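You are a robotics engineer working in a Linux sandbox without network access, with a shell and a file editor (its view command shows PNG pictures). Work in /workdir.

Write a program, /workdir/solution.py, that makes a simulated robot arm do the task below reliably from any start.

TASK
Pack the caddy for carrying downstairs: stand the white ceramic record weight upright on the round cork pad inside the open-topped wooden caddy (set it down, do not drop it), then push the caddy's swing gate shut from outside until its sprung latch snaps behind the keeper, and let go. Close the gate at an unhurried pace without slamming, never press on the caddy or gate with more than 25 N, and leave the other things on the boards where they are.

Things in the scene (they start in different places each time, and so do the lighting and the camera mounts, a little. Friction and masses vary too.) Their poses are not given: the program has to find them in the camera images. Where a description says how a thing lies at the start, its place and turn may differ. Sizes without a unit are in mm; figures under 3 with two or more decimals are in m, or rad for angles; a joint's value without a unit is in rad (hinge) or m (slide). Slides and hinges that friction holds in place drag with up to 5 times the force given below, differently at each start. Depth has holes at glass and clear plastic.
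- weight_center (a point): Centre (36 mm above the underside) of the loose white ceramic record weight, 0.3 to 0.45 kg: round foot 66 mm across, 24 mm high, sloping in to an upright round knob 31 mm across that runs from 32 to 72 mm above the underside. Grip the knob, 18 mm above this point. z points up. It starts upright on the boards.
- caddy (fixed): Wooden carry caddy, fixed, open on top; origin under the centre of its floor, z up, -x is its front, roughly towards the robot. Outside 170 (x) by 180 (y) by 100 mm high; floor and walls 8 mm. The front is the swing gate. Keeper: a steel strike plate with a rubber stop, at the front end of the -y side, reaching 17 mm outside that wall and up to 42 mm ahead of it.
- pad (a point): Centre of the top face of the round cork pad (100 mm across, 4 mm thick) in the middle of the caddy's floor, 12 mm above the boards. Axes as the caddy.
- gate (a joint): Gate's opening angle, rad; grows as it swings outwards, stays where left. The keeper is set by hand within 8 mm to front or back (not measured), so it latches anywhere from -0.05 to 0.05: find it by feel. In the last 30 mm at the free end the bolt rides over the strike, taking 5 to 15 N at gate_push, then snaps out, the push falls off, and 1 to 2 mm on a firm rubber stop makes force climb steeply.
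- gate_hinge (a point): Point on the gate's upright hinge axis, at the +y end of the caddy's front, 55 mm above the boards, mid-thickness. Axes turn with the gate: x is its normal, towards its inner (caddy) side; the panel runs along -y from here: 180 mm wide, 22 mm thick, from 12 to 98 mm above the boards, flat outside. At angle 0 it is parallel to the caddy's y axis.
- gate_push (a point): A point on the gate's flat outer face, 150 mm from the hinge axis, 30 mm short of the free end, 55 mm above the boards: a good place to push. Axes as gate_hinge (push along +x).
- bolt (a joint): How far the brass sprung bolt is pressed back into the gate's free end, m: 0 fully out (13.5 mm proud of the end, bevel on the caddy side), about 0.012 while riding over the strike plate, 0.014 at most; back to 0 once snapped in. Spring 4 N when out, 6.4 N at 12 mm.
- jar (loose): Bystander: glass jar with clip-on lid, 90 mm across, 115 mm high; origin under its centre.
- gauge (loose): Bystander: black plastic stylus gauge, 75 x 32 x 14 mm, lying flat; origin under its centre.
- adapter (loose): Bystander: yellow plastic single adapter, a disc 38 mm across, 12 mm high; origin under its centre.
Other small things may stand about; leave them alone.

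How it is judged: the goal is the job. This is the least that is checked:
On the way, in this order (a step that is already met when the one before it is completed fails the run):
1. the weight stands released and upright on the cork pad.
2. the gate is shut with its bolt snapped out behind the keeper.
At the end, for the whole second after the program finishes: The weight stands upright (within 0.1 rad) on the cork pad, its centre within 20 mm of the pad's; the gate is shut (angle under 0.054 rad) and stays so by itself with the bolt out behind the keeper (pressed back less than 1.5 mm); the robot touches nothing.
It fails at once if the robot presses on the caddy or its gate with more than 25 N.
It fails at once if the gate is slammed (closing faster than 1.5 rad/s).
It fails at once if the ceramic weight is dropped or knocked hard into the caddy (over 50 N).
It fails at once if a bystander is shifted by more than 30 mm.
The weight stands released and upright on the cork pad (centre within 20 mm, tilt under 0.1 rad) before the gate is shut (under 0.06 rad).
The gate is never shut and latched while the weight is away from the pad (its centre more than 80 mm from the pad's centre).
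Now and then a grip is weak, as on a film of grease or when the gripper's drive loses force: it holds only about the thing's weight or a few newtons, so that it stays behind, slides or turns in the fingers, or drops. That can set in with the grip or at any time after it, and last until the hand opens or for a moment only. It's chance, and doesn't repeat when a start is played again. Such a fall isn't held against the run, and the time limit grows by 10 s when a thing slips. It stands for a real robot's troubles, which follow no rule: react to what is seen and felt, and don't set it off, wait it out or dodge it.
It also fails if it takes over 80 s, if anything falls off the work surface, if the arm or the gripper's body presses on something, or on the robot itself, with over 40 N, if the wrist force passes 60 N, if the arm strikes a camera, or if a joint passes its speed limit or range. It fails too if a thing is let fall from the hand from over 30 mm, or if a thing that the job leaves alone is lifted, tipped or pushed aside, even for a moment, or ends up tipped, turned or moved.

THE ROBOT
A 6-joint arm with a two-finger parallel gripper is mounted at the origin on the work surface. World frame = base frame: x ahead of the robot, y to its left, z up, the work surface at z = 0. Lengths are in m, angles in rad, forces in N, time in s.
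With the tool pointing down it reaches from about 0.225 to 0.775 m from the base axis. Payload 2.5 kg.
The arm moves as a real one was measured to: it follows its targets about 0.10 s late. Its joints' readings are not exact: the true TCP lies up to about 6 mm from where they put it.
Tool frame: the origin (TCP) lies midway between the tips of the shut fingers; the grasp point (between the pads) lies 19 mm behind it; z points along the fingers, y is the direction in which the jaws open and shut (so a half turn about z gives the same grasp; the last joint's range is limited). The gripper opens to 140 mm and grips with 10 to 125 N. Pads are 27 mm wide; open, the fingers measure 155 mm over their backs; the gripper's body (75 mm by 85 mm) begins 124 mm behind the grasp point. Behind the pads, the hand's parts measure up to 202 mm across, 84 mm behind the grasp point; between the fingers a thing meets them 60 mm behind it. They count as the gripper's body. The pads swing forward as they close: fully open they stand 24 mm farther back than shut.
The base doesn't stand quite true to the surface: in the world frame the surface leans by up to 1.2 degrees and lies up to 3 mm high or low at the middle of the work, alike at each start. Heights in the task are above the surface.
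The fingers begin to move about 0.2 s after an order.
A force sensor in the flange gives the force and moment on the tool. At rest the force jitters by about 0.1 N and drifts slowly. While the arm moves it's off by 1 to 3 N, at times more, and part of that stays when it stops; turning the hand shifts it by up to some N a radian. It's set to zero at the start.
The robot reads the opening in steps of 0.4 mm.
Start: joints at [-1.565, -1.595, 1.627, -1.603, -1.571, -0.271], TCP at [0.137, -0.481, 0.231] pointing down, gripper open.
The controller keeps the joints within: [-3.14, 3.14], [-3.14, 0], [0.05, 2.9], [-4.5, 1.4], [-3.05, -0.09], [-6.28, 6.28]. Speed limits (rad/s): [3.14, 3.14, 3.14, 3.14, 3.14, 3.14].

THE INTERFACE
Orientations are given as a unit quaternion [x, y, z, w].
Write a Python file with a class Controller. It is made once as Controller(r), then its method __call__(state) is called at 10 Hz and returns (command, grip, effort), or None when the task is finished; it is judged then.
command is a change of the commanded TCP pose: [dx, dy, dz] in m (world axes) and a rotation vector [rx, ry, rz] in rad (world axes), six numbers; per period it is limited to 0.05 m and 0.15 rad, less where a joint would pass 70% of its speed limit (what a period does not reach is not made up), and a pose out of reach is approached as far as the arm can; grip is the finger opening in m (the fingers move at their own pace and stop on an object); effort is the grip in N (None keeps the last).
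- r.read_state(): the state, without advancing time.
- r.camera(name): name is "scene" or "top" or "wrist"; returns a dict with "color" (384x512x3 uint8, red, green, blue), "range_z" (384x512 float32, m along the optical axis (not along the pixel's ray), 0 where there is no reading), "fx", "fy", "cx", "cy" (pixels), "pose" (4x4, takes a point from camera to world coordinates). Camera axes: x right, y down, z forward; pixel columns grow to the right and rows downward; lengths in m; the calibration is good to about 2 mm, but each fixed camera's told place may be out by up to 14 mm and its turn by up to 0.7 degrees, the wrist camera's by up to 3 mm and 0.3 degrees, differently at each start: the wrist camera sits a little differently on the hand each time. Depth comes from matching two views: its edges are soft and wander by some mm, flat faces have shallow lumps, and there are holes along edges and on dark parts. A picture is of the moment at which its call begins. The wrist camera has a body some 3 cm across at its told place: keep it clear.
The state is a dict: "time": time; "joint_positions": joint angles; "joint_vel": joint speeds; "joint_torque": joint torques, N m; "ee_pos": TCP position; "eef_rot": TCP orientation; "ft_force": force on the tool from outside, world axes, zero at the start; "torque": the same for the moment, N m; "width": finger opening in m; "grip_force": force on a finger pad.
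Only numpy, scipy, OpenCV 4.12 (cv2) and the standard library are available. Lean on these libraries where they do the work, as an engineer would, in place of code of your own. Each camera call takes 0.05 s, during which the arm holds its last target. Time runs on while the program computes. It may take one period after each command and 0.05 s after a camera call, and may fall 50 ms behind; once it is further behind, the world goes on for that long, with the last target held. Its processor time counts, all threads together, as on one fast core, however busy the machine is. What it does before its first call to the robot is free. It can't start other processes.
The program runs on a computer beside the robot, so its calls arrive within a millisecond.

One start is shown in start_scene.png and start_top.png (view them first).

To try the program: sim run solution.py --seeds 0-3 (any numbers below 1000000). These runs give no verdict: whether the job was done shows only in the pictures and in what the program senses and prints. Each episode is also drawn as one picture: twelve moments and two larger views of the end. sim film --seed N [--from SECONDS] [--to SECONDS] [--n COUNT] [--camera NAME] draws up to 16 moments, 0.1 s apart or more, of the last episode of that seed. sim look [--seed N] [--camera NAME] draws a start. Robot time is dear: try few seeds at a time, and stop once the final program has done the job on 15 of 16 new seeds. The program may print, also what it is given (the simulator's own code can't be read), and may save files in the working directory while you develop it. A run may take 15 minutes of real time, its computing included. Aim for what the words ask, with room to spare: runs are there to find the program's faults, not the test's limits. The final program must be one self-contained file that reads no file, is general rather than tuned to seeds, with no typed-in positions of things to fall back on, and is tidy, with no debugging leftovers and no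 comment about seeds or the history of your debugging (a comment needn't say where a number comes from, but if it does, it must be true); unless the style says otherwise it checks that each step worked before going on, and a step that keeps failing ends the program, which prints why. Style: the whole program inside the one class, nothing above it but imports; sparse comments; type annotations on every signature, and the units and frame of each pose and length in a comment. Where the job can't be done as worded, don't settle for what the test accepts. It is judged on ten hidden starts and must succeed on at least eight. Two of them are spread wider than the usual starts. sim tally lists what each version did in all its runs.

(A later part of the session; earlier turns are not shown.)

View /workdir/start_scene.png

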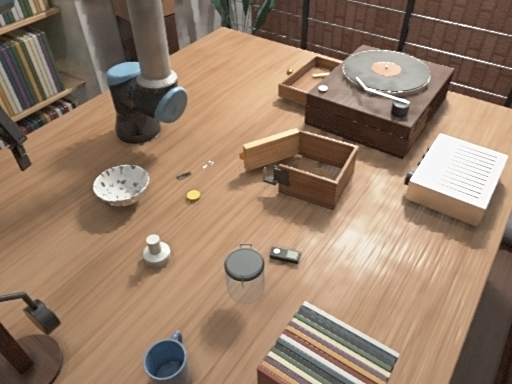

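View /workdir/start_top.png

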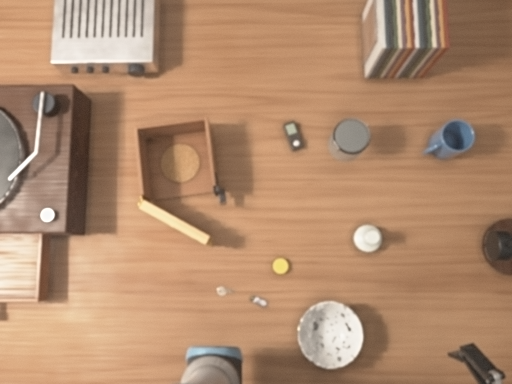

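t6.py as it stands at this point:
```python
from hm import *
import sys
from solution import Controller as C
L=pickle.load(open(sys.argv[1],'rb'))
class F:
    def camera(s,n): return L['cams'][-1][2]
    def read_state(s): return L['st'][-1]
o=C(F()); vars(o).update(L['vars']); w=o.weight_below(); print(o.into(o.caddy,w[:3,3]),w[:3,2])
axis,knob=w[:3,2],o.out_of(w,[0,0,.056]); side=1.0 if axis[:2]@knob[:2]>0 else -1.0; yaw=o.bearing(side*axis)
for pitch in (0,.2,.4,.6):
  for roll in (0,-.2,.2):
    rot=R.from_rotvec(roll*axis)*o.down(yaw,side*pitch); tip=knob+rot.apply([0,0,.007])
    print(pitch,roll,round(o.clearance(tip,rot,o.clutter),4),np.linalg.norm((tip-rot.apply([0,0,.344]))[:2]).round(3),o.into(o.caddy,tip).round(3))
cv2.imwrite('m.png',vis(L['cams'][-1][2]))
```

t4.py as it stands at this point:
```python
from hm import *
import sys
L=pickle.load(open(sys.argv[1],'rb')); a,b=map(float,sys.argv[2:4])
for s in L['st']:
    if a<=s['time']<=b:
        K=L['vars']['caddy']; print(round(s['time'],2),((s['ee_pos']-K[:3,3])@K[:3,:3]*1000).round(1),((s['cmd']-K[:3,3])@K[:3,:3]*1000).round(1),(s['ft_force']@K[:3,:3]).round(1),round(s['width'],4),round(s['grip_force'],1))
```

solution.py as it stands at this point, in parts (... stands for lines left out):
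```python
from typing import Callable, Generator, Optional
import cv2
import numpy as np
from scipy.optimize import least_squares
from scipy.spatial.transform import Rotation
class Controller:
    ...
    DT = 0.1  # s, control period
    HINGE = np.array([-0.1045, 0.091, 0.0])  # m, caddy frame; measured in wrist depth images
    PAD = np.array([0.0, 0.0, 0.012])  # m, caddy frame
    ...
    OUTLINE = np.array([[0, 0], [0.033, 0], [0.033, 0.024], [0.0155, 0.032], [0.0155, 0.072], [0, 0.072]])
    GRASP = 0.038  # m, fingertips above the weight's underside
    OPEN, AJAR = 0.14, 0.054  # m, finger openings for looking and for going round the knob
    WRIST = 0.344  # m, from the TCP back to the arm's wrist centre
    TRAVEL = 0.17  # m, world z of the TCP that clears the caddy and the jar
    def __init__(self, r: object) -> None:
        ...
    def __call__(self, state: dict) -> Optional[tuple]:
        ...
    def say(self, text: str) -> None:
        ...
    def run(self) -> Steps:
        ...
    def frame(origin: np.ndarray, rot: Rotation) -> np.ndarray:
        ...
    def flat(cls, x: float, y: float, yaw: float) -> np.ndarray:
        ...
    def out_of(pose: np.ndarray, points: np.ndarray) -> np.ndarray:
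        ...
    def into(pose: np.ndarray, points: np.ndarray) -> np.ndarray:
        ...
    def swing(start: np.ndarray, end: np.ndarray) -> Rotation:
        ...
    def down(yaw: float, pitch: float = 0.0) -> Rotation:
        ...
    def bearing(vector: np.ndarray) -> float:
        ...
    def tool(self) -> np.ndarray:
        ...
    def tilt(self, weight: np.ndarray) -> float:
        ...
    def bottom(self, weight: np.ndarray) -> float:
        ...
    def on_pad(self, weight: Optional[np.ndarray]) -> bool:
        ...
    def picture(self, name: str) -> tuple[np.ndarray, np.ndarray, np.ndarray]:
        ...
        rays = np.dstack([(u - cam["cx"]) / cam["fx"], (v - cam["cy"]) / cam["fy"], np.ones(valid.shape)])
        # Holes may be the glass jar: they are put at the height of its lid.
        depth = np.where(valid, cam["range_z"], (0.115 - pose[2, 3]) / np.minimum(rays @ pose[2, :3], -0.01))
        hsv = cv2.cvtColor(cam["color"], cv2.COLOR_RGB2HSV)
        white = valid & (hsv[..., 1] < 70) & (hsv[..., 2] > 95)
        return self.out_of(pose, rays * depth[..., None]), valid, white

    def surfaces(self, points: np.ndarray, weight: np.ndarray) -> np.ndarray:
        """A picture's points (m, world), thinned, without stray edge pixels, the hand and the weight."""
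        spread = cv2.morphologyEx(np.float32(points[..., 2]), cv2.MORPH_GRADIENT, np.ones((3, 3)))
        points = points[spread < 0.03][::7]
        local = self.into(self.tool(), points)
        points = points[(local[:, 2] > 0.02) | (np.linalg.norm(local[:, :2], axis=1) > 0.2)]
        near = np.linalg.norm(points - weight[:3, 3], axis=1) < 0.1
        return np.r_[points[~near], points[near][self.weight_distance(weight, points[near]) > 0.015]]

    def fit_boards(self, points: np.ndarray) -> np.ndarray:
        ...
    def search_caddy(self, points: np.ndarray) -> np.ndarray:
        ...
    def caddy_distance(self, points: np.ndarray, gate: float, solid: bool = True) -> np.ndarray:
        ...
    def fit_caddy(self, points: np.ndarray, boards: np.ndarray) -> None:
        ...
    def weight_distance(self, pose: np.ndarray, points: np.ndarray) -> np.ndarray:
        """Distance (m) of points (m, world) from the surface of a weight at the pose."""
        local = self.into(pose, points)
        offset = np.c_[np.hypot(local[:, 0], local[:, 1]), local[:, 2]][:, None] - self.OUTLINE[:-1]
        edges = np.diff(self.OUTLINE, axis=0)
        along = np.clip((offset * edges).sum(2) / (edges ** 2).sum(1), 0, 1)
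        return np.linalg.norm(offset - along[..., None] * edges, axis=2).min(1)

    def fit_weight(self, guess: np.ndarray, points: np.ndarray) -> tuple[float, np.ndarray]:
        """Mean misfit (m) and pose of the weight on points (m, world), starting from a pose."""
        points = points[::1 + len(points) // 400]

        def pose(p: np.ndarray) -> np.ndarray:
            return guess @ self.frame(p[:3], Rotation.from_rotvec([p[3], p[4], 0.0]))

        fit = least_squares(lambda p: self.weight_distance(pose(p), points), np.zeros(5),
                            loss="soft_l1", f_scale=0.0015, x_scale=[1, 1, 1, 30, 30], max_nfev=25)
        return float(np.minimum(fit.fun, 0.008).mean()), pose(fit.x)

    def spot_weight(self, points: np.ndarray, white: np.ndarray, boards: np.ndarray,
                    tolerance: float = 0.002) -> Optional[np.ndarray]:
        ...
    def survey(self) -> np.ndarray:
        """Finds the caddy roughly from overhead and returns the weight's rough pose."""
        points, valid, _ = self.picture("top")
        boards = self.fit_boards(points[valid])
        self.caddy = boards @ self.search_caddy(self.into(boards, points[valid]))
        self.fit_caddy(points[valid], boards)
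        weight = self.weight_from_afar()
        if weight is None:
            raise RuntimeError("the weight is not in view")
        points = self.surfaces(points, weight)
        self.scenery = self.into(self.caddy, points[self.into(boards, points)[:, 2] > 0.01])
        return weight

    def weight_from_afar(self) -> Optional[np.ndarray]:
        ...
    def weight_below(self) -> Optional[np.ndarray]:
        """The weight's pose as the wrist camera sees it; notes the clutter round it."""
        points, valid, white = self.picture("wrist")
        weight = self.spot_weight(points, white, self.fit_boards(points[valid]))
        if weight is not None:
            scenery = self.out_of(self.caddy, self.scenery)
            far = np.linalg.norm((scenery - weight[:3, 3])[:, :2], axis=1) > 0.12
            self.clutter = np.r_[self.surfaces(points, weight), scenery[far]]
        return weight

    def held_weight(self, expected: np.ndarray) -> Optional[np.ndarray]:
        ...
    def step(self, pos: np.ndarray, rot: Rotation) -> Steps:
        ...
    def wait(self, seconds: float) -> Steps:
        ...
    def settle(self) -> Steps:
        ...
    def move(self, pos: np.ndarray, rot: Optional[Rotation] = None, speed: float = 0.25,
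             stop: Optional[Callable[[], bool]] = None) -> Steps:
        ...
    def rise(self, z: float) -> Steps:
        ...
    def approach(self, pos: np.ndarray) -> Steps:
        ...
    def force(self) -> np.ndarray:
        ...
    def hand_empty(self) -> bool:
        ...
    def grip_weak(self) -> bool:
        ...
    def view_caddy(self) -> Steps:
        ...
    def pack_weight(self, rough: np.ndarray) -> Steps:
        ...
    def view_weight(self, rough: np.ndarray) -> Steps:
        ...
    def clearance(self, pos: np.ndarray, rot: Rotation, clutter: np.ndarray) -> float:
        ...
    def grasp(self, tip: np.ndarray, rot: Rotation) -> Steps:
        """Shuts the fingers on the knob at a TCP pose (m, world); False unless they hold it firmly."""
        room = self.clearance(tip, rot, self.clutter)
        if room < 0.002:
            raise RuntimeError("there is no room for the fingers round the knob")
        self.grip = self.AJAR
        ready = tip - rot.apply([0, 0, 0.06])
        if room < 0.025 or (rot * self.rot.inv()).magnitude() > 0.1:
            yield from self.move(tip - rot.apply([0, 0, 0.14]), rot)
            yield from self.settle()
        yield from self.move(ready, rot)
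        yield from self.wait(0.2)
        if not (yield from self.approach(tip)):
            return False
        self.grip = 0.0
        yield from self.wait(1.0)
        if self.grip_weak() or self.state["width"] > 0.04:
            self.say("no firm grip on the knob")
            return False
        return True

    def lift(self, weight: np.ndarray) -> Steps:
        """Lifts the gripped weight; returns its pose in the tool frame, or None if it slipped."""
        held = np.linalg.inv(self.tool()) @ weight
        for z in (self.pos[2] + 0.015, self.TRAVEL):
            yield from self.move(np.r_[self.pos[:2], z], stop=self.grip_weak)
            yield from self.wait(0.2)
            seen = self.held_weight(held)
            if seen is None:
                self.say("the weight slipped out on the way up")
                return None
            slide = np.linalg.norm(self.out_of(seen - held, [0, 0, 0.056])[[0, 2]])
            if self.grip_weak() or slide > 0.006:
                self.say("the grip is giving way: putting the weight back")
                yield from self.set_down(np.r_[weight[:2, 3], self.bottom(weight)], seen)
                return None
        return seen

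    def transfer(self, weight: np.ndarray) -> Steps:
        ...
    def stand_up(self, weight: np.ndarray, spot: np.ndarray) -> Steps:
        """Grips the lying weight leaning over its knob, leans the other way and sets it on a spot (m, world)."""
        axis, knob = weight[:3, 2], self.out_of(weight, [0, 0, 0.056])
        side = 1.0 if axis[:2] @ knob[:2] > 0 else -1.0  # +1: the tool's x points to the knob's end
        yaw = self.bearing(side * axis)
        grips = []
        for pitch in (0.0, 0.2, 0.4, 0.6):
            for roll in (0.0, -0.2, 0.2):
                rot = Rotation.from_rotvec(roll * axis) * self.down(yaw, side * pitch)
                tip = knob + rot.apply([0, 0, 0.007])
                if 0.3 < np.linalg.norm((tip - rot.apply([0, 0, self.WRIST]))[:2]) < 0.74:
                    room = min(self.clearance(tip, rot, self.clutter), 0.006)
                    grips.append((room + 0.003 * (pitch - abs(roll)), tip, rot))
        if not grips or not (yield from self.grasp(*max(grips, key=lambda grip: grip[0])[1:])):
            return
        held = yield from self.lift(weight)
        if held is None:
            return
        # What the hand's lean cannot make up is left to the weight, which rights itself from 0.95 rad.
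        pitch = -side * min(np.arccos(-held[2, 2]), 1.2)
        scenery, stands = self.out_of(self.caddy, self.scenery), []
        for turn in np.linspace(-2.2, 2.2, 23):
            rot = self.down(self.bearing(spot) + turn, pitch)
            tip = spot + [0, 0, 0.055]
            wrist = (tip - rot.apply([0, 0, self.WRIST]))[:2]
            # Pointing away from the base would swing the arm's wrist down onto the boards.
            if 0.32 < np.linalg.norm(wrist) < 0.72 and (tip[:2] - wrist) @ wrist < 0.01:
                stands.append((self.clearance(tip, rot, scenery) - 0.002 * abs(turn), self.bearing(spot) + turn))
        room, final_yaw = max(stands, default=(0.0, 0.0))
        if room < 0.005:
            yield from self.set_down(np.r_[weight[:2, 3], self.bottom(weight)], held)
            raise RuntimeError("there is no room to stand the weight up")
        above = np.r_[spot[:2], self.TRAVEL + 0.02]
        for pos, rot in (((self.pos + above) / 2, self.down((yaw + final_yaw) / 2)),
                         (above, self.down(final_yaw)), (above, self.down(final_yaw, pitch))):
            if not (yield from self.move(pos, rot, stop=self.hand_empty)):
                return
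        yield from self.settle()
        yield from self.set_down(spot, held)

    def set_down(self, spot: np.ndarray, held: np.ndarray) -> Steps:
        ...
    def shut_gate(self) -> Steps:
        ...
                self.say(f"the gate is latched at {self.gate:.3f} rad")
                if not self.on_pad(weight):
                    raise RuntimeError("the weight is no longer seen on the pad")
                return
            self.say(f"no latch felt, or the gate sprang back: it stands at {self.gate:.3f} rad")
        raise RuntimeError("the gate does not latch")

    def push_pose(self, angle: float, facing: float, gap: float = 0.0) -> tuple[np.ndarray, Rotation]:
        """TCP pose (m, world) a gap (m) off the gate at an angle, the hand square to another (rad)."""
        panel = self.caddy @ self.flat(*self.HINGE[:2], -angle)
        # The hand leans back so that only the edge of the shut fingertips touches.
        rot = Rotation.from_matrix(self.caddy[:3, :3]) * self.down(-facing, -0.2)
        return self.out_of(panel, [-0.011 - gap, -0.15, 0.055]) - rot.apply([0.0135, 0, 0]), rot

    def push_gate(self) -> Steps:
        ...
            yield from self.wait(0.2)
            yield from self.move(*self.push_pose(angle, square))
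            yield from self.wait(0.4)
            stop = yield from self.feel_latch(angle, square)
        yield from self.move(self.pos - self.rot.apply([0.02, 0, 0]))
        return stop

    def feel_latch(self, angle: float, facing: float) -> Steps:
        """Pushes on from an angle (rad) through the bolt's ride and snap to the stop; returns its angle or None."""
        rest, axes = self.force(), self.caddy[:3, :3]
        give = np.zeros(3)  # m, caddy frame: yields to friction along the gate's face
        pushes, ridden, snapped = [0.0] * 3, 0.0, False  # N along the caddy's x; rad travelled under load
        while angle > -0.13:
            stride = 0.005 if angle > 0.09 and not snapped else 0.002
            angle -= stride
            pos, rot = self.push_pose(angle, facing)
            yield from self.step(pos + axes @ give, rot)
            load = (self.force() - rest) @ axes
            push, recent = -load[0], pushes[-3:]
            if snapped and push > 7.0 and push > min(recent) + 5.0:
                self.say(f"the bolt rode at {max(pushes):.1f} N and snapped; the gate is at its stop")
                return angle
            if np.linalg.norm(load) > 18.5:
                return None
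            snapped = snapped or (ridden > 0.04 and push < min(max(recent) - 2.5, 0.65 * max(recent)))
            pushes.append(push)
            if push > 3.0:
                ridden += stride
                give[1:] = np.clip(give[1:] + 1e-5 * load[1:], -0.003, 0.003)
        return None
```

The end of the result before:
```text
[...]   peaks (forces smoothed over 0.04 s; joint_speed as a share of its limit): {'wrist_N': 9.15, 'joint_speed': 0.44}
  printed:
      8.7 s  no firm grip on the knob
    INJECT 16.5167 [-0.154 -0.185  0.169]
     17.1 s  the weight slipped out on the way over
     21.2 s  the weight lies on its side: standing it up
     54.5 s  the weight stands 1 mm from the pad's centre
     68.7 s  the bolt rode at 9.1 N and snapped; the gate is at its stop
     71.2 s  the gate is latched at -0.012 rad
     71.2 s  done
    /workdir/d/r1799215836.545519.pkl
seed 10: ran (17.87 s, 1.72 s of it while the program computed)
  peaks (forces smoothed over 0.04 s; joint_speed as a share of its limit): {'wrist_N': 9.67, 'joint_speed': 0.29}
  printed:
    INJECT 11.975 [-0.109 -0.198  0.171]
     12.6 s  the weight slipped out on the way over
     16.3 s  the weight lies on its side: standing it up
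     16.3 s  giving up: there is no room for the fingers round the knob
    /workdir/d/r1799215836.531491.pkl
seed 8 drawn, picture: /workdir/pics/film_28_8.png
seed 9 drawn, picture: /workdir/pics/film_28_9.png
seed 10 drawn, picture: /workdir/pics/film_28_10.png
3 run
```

```bash
cd /workdir; python3 t6.py d/r1799215836.531491.pkl; python3 t4.py d/r1799215836.545519.pkl 7.6 9.4; sim film --seed 9 --from 22 --to 39 --n 16
```

View /workdir/m.png

```text
[-0.03847518 -0.21606501  0.03917615] [-0.0289791  -0.94500679 -0.3257643 ]
0 0 0.0 0.674 [-0.037 -0.269  0.013]
0 -0.2 0.0 0.732 [-0.038 -0.269  0.014]
0 0.2 0.0 0.614 [-0.035 -0.269  0.014]
0.2 0 0.0 0.7 [-0.037 -0.267  0.014]
0.2 -0.2 0.0 0.76 [-0.038 -0.267  0.014]
0.2 0.2 0.0 0.641 [-0.035 -0.267  0.014]
0.4 0 0.0 0.731 [-0.037 -0.266  0.014]
0.4 -0.2 0.0 0.788 [-0.038 -0.266  0.014]
0.4 0.2 0.0 0.673 [-0.035 -0.266  0.014]
0.6 0 0.0 0.763 [-0.037 -0.265  0.015]
0.6 -0.2 0.0 0.816 [-0.038 -0.265  0.015]
0.6 0.2 0.0 0.71 [-0.035 -0.265  0.015]
7.68 [-200.6 -237.    40.4] [-200.5 -237.1   39. ] [-0.1  2.6  0.1] 0.0541 0.0
7.78 [-200.6 -237.    39.2] [-200.5 -237.1   39. ] [0.1 2.6 0.2] 0.0541 0.0
7.88 [-200.6 -237.1   39. ] [-200.5 -237.1   39. ] [-0.   2.3  0.3] 0.0541 0.0
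7.98 [-200.6 -237.1   39. ] [-200.5 -237.1   39. ] [-0.4  2.1  0.5] 0.0318 0.5
8.08 [-200.3 -237.3   39.4] [-200.5 -237.1   39. ] [0.4 2.7 4.5] 0.028 60.1
8.18 [-200.3 -237.3   39.4] [-200.5 -237.1   39. ] [0.4 1.8 3. ] 0.028 59.9
8.28 [-200.4 -237.2   39.2] [-200.5 -237.1   39. ] [0.7 1.6 0.6] 0.0291 28.4
8.38 [-200.4 -237.2   39.2] [-200.5 -237.1   39. ] [0.6 1.8 1.2] 0.0295 23.9
8.48 [-200.4 -237.2   39.2] [-200.5 -237.1   39. ] [0.5 1.5 1.1] 0.0295 23.8
8.58 [-200.4 -237.2   39.2] [-200.5 -237.1   39. ] [0.3 1.7 0.9] 0.0295 23.8
8.68 [-200.4 -237.2   39.2] [-200.5 -237.1   39. ] [0.3 1.5 1.1] 0.0295 23.8
8.78 [-200.4 -237.2   39.2] [-200.5 -237.1   39. ] [0.5 1.6 1.1] 0.0295 23.8
8.88 [-200.4 -237.2   39.2] [-200.5 -237.1   39. ] [0.4 2.1 1.1] 0.0295 23.8
8.98 [-200.6 -237.1   39. ] [-200.5 -237.1   39. ] [-0.   2.2 -0.4] 0.0518 0.0
9.08 [-200.5 -237.1   39. ] [-200.5 -237.1   39. ] [-0.   2.4 -0.2] 0.0541 0.0
9.18 [-200.6 -237.1   39. ] [-200.5 -237.1   39. ] [-0.2  2.3 -0.3] 0.0541 0.0
9.28 [-200.5 -237.1   39. ] [-200.5 -237.1   39. ] [-0.1  2.3 -0.4] 0.0541 0.0
9.38 [-200.6 -237.1   39. ] [-200.5 -237.1   44. ] [-0.2  2.1 -0.1] 0.0541 0.0
picture: /workdir/pics/part_1_9.png
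```

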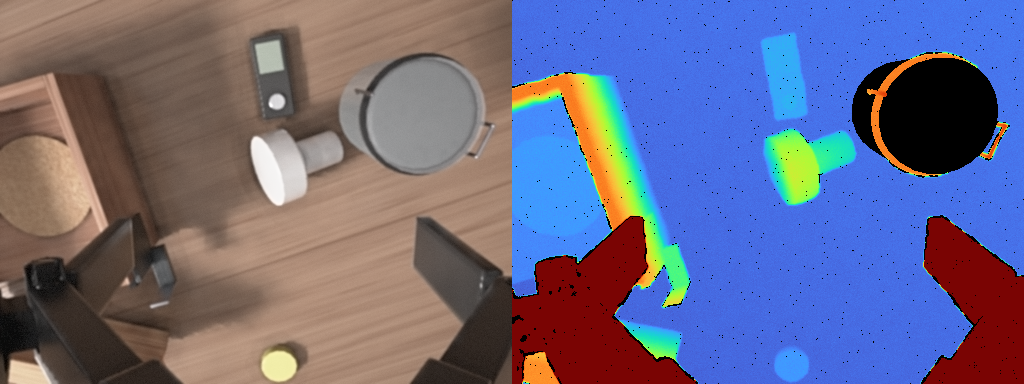

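```bash
cd /workdir; cat > edit.py <<'E'
s=open('solution.py').read()
def rep(a,b):
    global s
    assert s.count(a)==1,a
    s=s.replace(a,b)
rep("def surfaces(self, points: np.ndarray, weight","def surfaces(self, points: np.ndarray, valid: np.ndarray, weight")
rep('''        points = points[spread < 0.03][::7]
''','''        glass = cv2.morphologyEx(np.uint8(~valid), cv2.MORPH_OPEN, np.ones((11, 11))) > 0
        points = points[(valid | glass) & (spread < 0.03)][::7]
''')
rep("points = self.surfaces(points, weight)","points = self.surfaces(points, valid, weight)")
rep("np.r_[self.surfaces(points, weight)","np.r_[self.surfaces(points, valid, weight)")
rep('''            raise RuntimeError("there is no room for the fingers round the knob")
''','''            self.say("no room for the fingers round the knob")
            return False
''')
rep("facing: float, gap: float = 0.0)","facing: float)")
rep('"""TCP pose (m, world) a gap (m) off the gate at an angle, the hand square to another (rad)."""','"""TCP pose (m, world) touching the gate at an angle (rad), the hand square to another (rad)."""')
rep("-0.011 - gap","-0.011")
rep('''            slide = np.linalg.norm(self.out_of(seen - held, [0, 0, 0.056])[[0, 2]])
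            if self.grip_weak() or slide > 0.006:''','''            slide = self.out_of(seen, self.KNOB) - self.out_of(held, self.KNOB)
            if self.grip_weak() or np.hypot(slide[0], slide[2]) > 0.006:''')
rep("self.out_of(weight, [0, 0, 0.056])","self.out_of(weight, self.KNOB)")
rep("    GRASP = ","    KNOB = np.array([0.0, 0.0, 0.056])  # m, weight frame: where the pads hold the knob\n    GRASP = ")
rep("is left to the weight, which rights itself from 0.95 rad.","is left to the weight, whose heavy foot rights it.")
rep('''"""Mean misfit (m) and pose of the weight on points (m, world), starting from a pose."""''','''"""Mean misfit (m) and pose of the weight on points (m), from a guess; all in one frame."""''')
rep('''"""Distance (m) of points (m, world) from the surface of a weight at the pose."""''','''"""Distance (m) of points (m) from the surface of a weight at a pose in the same frame."""''')
open('solution.py','w').write(s)
E
python3 edit.py; sed -n 280,395p solution.py; sim run solution.py --seeds 100-107
```

View /workdir/pics/part_1_9.png

```text
        if weight is not None:
            scenery = self.out_of(self.caddy, self.scenery)
            far = np.linalg.norm((scenery - weight[:3, 3])[:, :2], axis=1) > 0.12
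            self.clutter = np.r_[self.surfaces(points, valid, weight), scenery[far]]
        return weight

    def held_weight(self, expected: np.ndarray) -> Optional[np.ndarray]:
        """Pose of the weight in the tool frame: the expected one if not clearly seen, None if it is gone."""
        if self.hand_empty():
            return None
        points, _, white = self.picture("wrist")
        points = self.into(self.tool(), points[white])
        fingers = (np.abs(points[:, 0]) < 0.02) & (np.abs(points[:, 1]) > 0.011) & (points[:, 2] < 0.002)
        near = np.linalg.norm(points - self.out_of(expected, [0, 0, 0.025]), axis=1) < 0.065
        points = points[near & ~fingers]
        if len(points) < 300:
            return expected
        misfit, pose = self.fit_weight(expected, points)
        if misfit > 0.0015:
            lower = [self.frame([0, 0, drop], Rotation.identity()) @ expected for drop in (0.012, 0.024)]
            misfit, pose = min([(misfit, pose), *(self.fit_weight(guess, points) for guess in lower)],
                               key=lambda fit: fit[0])
        return pose if misfit < 0.004 else expected

    # Motion

    def step(self, pos: np.ndarray, rot: Rotation) -> Steps:
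        """One period towards a TCP pose (m, world)."""
        command = np.r_[pos - self.pos, (rot * self.rot.inv()).as_rotvec()]
        self.pos, self.rot = np.array(pos), rot
        yield command, self.grip, self.effort

    def wait(self, seconds: float) -> Steps:
        for _ in range(round(seconds / self.DT)):
            yield from self.step(self.pos, self.rot)

    def settle(self) -> Steps:
        """Waits in free space for the arm to stop, and takes over its pose if it fell short."""
        yield from self.wait(0.4)
        turn = Rotation.from_quat(self.state["eef_rot"]) * self.rot.inv()
        if np.linalg.norm(self.state["ee_pos"] - self.pos) > 0.003 or turn.magnitude() > 0.02:
            yield from self.wait(0.4)
            self.pos, self.rot = np.array(self.state["ee_pos"]), Rotation.from_quat(self.state["eef_rot"])

    def move(self, pos: np.ndarray, rot: Optional[Rotation] = None, speed: float = 0.25,
             stop: Optional[Callable[[], bool]] = None) -> Steps:
        """Eased straight move to a TCP pose (m, world) at a mean speed (m/s); False if stopped."""
        start, start_rot = self.pos, self.rot
        turn = np.zeros(3) if rot is None else (rot * start_rot.inv()).as_rotvec()
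        way = np.linalg.norm(pos - start)
        seconds = max(way / speed, np.linalg.norm(turn) / 0.85, 2.2 * np.sqrt(way), self.DT)
        for share in (1 - np.cos(np.linspace(0, np.pi, int(np.ceil(seconds / self.DT)) + 1)[1:])) / 2:
            yield from self.step(start + share * (pos - start), Rotation.from_rotvec(share * turn) * start_rot)
            if stop is not None and stop():
                return False
        return True

    def rise(self, z: float) -> Steps:
        """Straight up to z (m, world), if below it."""
        if self.pos[2] < z:
            yield from self.move(np.r_[self.pos[:2], z])

    def approach(self, pos: np.ndarray) -> Steps:
        """Slow move to a TCP position (m, world) that should touch nothing; backs out and is False if it does."""
        start, rest = self.pos, self.force()
        if (yield from self.move(pos, speed=0.06, stop=lambda: np.linalg.norm(self.force() - rest) > 8)):
            return True
        self.say("touched something on the way in")
        yield from self.step(self.state["ee_pos"], self.rot)
        yield from self.move(start)
        return False

    def force(self) -> np.ndarray:
        return np.array(self.state["ft_force"])  # N, world

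    def hand_empty(self) -> bool:
        return self.state["width"] < 0.018

    def grip_weak(self) -> bool:
        return self.hand_empty() or self.state["grip_force"] < 0.5 * self.effort

    def view_caddy(self) -> Steps:
        """Measures the caddy and its gate from above; returns the weight's pose if it is in view."""
        yield from self.rise(self.TRAVEL)
        self.grip = self.OPEN
        yield from self.move(self.out_of(self.caddy, [-0.045, 0.0, 0.25]), self.down(self.bearing(self.caddy[:3, 0])))
        yield from self.settle()
        points, valid, white = self.picture("wrist")
        boards = self.fit_boards(points[valid])
        self.fit_caddy(points[valid], boards)
        return self.spot_weight(points, white, boards)

    # The weight

    def pack_weight(self, rough: np.ndarray) -> Steps:
        """Gets the weight from its rough pose onto the pad, starting afresh after any slip."""
        start = None  # m, world: where the weight first stood, known to be clear
        for _ in range(6):
            weight = yield from self.view_weight(rough)
            start = weight[:3, 3] if start is None else start
            if self.on_pad(weight):
                placed = True
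            elif self.tilt(weight) < 0.8:
                placed = yield from self.transfer(weight)
            else:
                self.say("the weight lies on its side: standing it up")
                yield from self.stand_up(weight, start)
                placed = False
            self.grip = self.AJAR
            yield from self.wait(0.7)
            yield from self.rise(self.TRAVEL)
            rough = self.flat(*self.pos[:2], 0.0)
            if placed:
                weight = yield from self.view_caddy()
                if self.on_pad(weight):
                    offset = np.linalg.norm(self.into(self.caddy, weight[:3, 3])[:2])
seed 100: ran (39.99 s, 0.99 s of it while the program computed)
  peaks (forces smoothed over 0.04 s; joint_speed as a share of its limit): {'wrist_N': 9.18, 'joint_speed': 0.41}
  printed:
     19.1 s  the weight stands 1 mm from the pad's centre
     36.1 s  the bolt rode at 9.8 N and snapped; the gate is at its stop
     38.6 s  the gate is latched at -0.037 rad
     38.6 s  done
seed 101: ran (36.88 s, 0.83 s of it while the program computed)
  peaks (forces smoothed over 0.04 s; joint_speed as a share of its limit): {'wrist_N': 10.24, 'joint_speed': 0.41}
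  printed:
     18.4 s  the weight stands 2 mm from the pad's centre
     33.0 s  the bolt rode at 9.4 N and snapped; the gate is at its stop
     35.5 s  the gate is latched at 0.028 rad
     35.5 s  done
seed 102: ran (37.98 s, 0.88 s of it while the program computed)
  peaks (forces smoothed over 0.04 s; joint_speed as a share of its limit): {'wrist_N': 9.26, 'joint_speed': 0.42}
  printed:
     18.8 s  the weight stands 1 mm from the pad's centre
     34.1 s  the bolt rode at 8.7 N and snapped; the gate is at its stop
     36.6 s  the gate is latched at -0.012 rad
     36.6 s  done
seed 103: ran (40.03 s, 0.47 s of it while the program computed)
  peaks (forces smoothed over 0.04 s; joint_speed as a share of its limit): {'wrist_N': 8.69, 'joint_speed': 0.41}
  printed:
     19.4 s  the weight stands 1 mm from the pad's centre
     36.1 s  the bolt rode at 9.1 N and snapped; the gate is at its stop
     38.6 s  the gate is latched at -0.028 rad
     38.6 s  done
seed 104: ran (39.31 s, 0.71 s of it while the program computed)
  peaks (forces smoothed over 0.04 s; joint_speed as a share of its limit): {'wrist_N': 8.69, 'joint_speed': 0.41}
  printed:
     21.3 s  the weight stands 1 mm from the pad's centre
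     35.4 s  the bolt rode at 9.4 N and snapped; the gate is at its stop
     37.9 s  the gate is latched at 0.019 rad
     37.9 s  done
seed 105: ran (37.92 s, 0.97 s of it while the program computed)
  peaks (forces smoothed over 0.04 s; joint_speed as a share of its limit): {'wrist_N': 10.24, 'joint_speed': 0.41}
  printed:
     20.5 s  the weight stands 2 mm from the pad's centre
     34.1 s  the bolt rode at 9.5 N and snapped; the gate is at its stop
     36.6 s  the gate is latched at 0.012 rad
     36.6 s  done
seed 106: ran (39.54 s, 0.74 s of it while the program computed)
  peaks (forces smoothed over 0.04 s; joint_speed as a share of its limit): {'wrist_N': 9.05, 'joint_speed': 0.43}
  printed:
     19.9 s  the weight stands 2 mm from the pad's centre
     35.7 s  the bolt rode at 9.9 N and snapped; the gate is at its stop
     38.2 s  the gate is latched at -0.040 rad
     38.2 s  done
seed 107: ran (35.86 s, 0.61 s of it while the program computed)
  peaks (forces smoothed over 0.04 s; joint_speed as a share of its limit): {'wrist_N': 10.25, 'joint_speed': 0.39}
  printed:
     18.9 s  the weight stands 3 mm from the pad's centre
     32.0 s  the bolt rode at 10.2 N and snapped; the gate is at its stop
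     34.5 s  the gate is latched at 0.007 rad
     34.5 s  done
seed 100 drawn, picture: /workdir/pics/film_36_100.png
seed 101 drawn, picture: /workdir/pics/film_36_101.png
seed 102 drawn, picture: /workdir/pics/film_36_102.png
seed 103 drawn, picture: /workdir/pics/film_36_103.png
seed 104 drawn, picture: /workdir/pics/film_36_104.png
seed 105 drawn, picture: /workdir/pics/film_36_105.png
seed 106 drawn, picture: /workdir/pics/film_36_106.png
seed 107 drawn, picture: /workdir/pics/film_36_107.png
8 run
```

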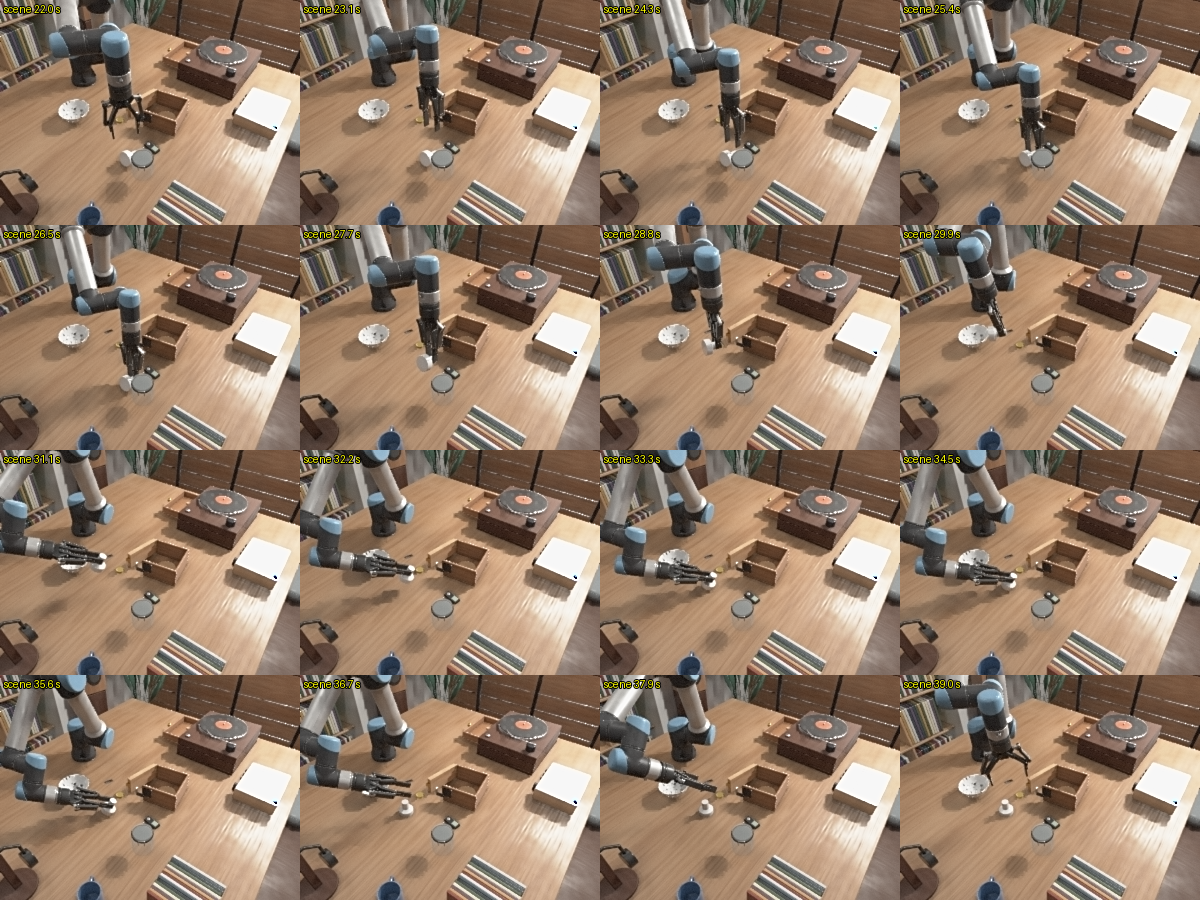

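```bash
cd /workdir; sim run solution.py --seeds 108-115 | grep -v drawn; python3 -c "
import cv2,glob,numpy as np
v=[];t=[]
for s in range(100,116):
    i=cv2.imread(glob.glob(f'pics/film_*_{s}.png')[0]); v.append(cv2.putText(i[675:1075,130:560].copy(),str(s),(5,390),0,.8,(0,255,255),2))
    t.append(np.hstack([i[:225,:300],i[450:675,900:]])[30:225])
cv2.imwrite('m.png',np.vstack([np.hstack(v[k:k+4]) for k in range(0,16,4)]))
cv2.imwrite('m2.png',np.vstack([np.hstack(t[k:k+2]) for k in range(0,16,2)]))"; sim tally
```

View /workdir/m.png

View /workdir/m2.png

```text
seed 108: ran (37.46 s, 0.66 s of it while the program computed)
  peaks (forces smoothed over 0.04 s; joint_speed as a share of its limit): {'wrist_N': 8.96, 'joint_speed': 0.43}
  printed:
     20.1 s  the weight stands 3 mm from the pad's centre
     33.6 s  the bolt rode at 9.4 N and snapped; the gate is at its stop
     36.1 s  the gate is latched at 0.029 rad
     36.1 s  done
seed 109: ran (37.06 s, 0.56 s of it while the program computed)
  peaks (forces smoothed over 0.04 s; joint_speed as a share of its limit): {'wrist_N': 9.14, 'joint_speed': 0.41}
  printed:
     18.8 s  the weight stands 1 mm from the pad's centre
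     33.2 s  the bolt rode at 9.1 N and snapped; the gate is at its stop
     35.7 s  the gate is latched at -0.002 rad
     35.7 s  done
seed 110: ran (36.06 s, 0.46 s of it while the program computed)
  peaks (forces smoothed over 0.04 s; joint_speed as a share of its limit): {'wrist_N': 8.89, 'joint_speed': 0.4}
  printed:
     19.5 s  the weight stands 2 mm from the pad's centre
     32.2 s  the bolt rode at 9.3 N and snapped; the gate is at its stop
     34.7 s  the gate is latched at 0.027 rad
     34.7 s  done
seed 111: ran (37.36 s, 0.76 s of it while the program computed)
  peaks (forces smoothed over 0.04 s; joint_speed as a share of its limit): {'wrist_N': 8.93, 'joint_speed': 0.43}
  printed:
     18.8 s  the weight stands 2 mm from the pad's centre
     33.5 s  the bolt rode at 9.3 N and snapped; the gate is at its stop
     36.0 s  the gate is latched at -0.018 rad
     36.0 s  done
seed 112: ran (35.13 s, 0.38 s of it while the program computed)
  peaks (forces smoothed over 0.04 s; joint_speed as a share of its limit): {'wrist_N': 10.17, 'joint_speed': 0.46}
  printed:
     19.6 s  the weight stands 1 mm from the pad's centre
     31.3 s  the bolt rode at 9.1 N and snapped; the gate is at its stop
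     33.8 s  the gate is latched at 0.047 rad
     33.8 s  done
seed 113: ran (35.68 s, 0.72 s of it while the program computed)
  peaks (forces smoothed over 0.04 s; joint_speed as a share of its limit): {'wrist_N': 8.65, 'joint_speed': 0.37}
  printed:
     19.4 s  the weight stands 0 mm from the pad's centre
     31.8 s  the bolt rode at 9.4 N and snapped; the gate is at its stop
     34.3 s  the gate is latched at 0.008 rad
     34.3 s  done
seed 114: ran (37.03 s, 0.42 s of it while the program computed)
  peaks (forces smoothed over 0.04 s; joint_speed as a share of its limit): {'wrist_N': 8.97, 'joint_speed': 0.4}
  printed:
     17.6 s  the weight stands 2 mm from the pad's centre
     33.2 s  the bolt rode at 9.7 N and snapped; the gate is at its stop
     35.7 s  the gate is latched at -0.004 rad
     35.7 s  done
seed 115: ran (33.65 s, 0.55 s of it while the program computed)
  peaks (forces smoothed over 0.04 s; joint_speed as a share of its limit): {'wrist_N': 8.62, 'joint_speed': 0.43}
  printed:
     19.5 s  the weight stands 1 mm from the pad's centre
     29.8 s  the bolt rode at 8.9 N and snapped; the gate is at its stop
     32.2 s  the gate is latched at 0.050 rad
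     32.2 s  done
8 run
versions 1-1: 2 runs
version 2, probe.py: 6 runs, on seeds 2,4-6,9,11; peak wrist force 0 N, highest fall 0 mm, largest shift of a thing to be left alone 0 mm
version 3, dev.py: 3 runs, on seeds 0-2; peak wrist force 1 N, highest fall 0 mm, largest shift of a thing to be left alone 0 mm
version 4, dev.py: 2 runs, on seeds 0-1; peak wrist force 19 N, highest fall 0 mm, largest shift of a thing to be left alone 0 mm
version 5, dev.py: 6 runs, on seeds 2-7; peak wrist force 12 N, highest fall 0 mm, largest shift of a thing to be left alone 0 mm
version 6, devA.py: 1 runs, on seeds 1; peak wrist force 11 N, highest fall 99 mm, largest shift of a thing to be left alone 0 mm
version 7, devB.py: 1 runs, on seeds 3; peak wrist force 12 N, highest fall 35 mm, largest shift of a thing to be left alone 0 mm
version 8, devC.py: 1 runs, on seeds 5; peak wrist force 9 N, highest fall 89 mm, largest shift of a thing to be left alone 0 mm
version 9, devD.py: 1 runs, on seeds 4; peak wrist force 10 N, highest fall 0 mm, largest shift of a thing to be left alone 0 mm
version 10, devA.py: 1 runs, on seeds 1; peak wrist force 11 N, highest fall 110 mm, largest shift of a thing to be left alone 0 mm
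version 11, devB.py: 1 runs, on seeds 3; peak wrist force 10 N, highest fall 42 mm, largest shift of a thing to be left alone 0 mm
version 12, devA.py: 3 runs, on seeds 8-10; peak wrist force 10 N, highest fall 51 mm, largest shift of a thing to be left alone 14 mm
version 13, solution.py as it stands: 16 runs, on seeds 100-115; peak wrist force 10 N, highest fall 0 mm, largest shift of a thing to be left alone 0 mm
```

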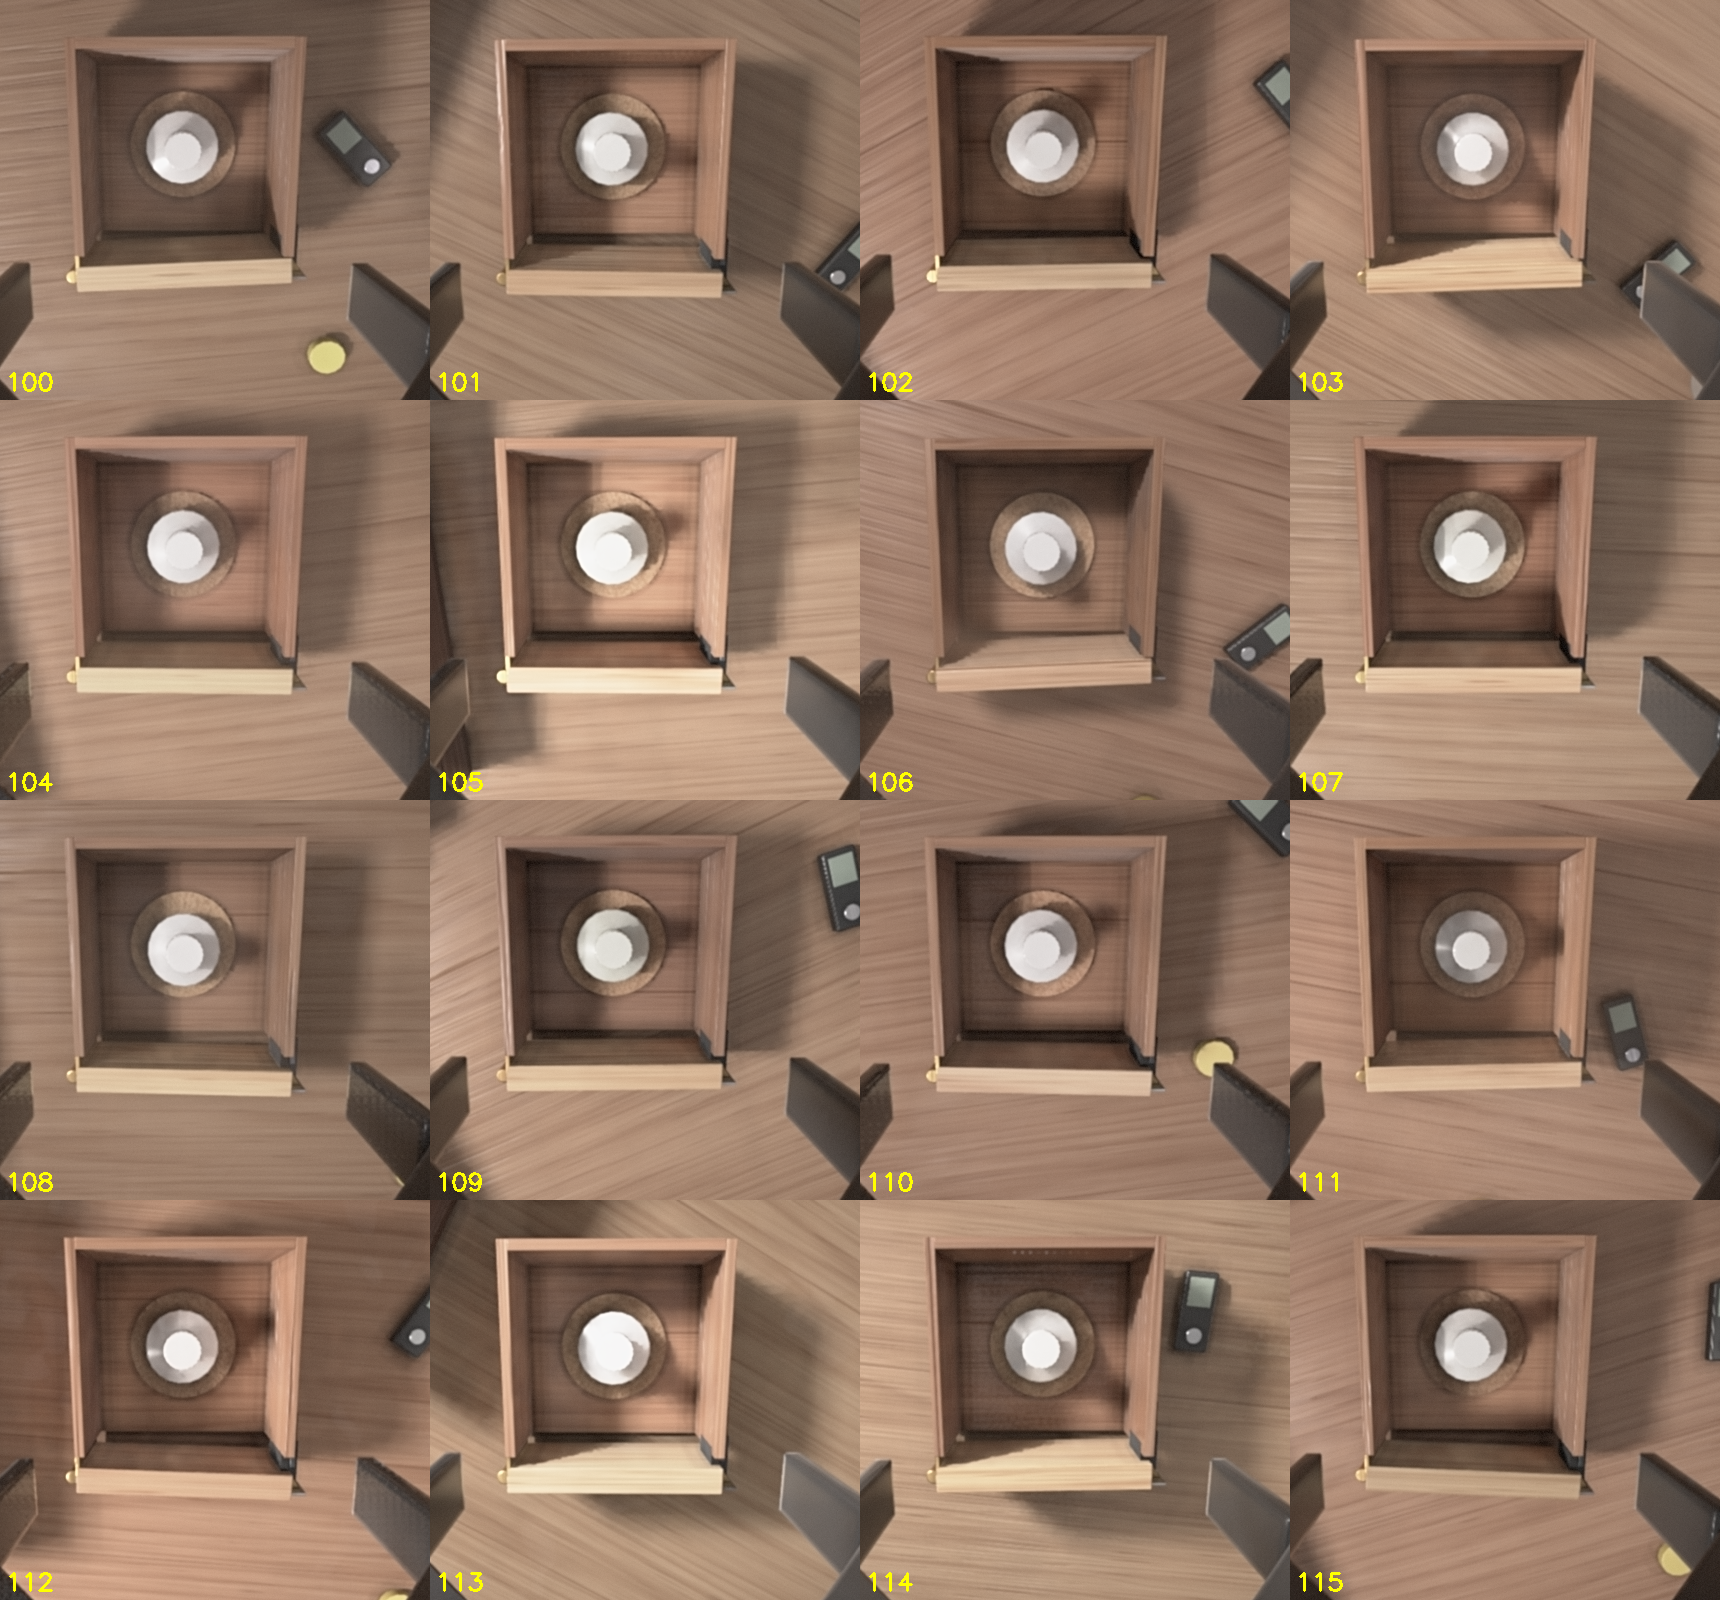

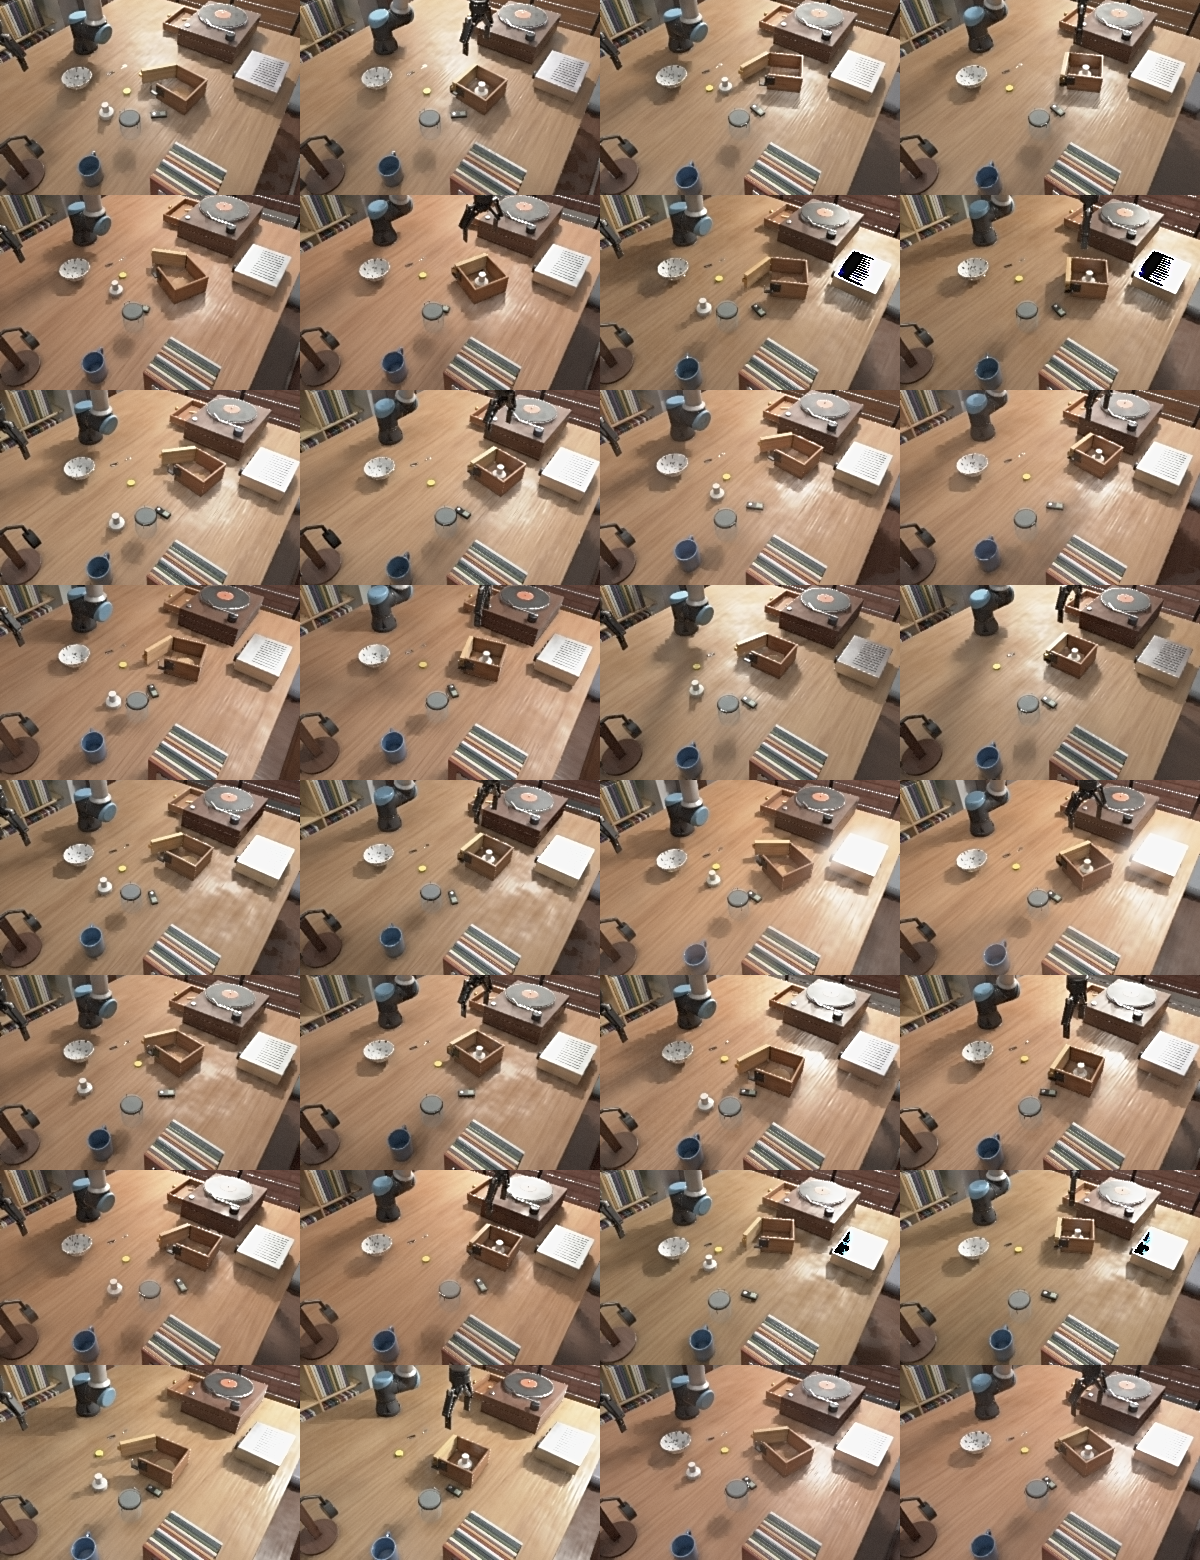

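```bash
cd /workdir; rm -rf d __pycache__ core.py dev*.py edit.py hm.py inj.py probe.py t[1-6].py tail.py v2.py m.png m2.png; ls; sim tally | tail -1
```

```text
pics
solution.py
start_scene.png
start_top.png
version 13, solution.py as it stands: 16 runs, on seeds 100-115; peak wrist force 10 N, highest fall 0 mm, largest shift of a thing to be left alone 0 mm
```

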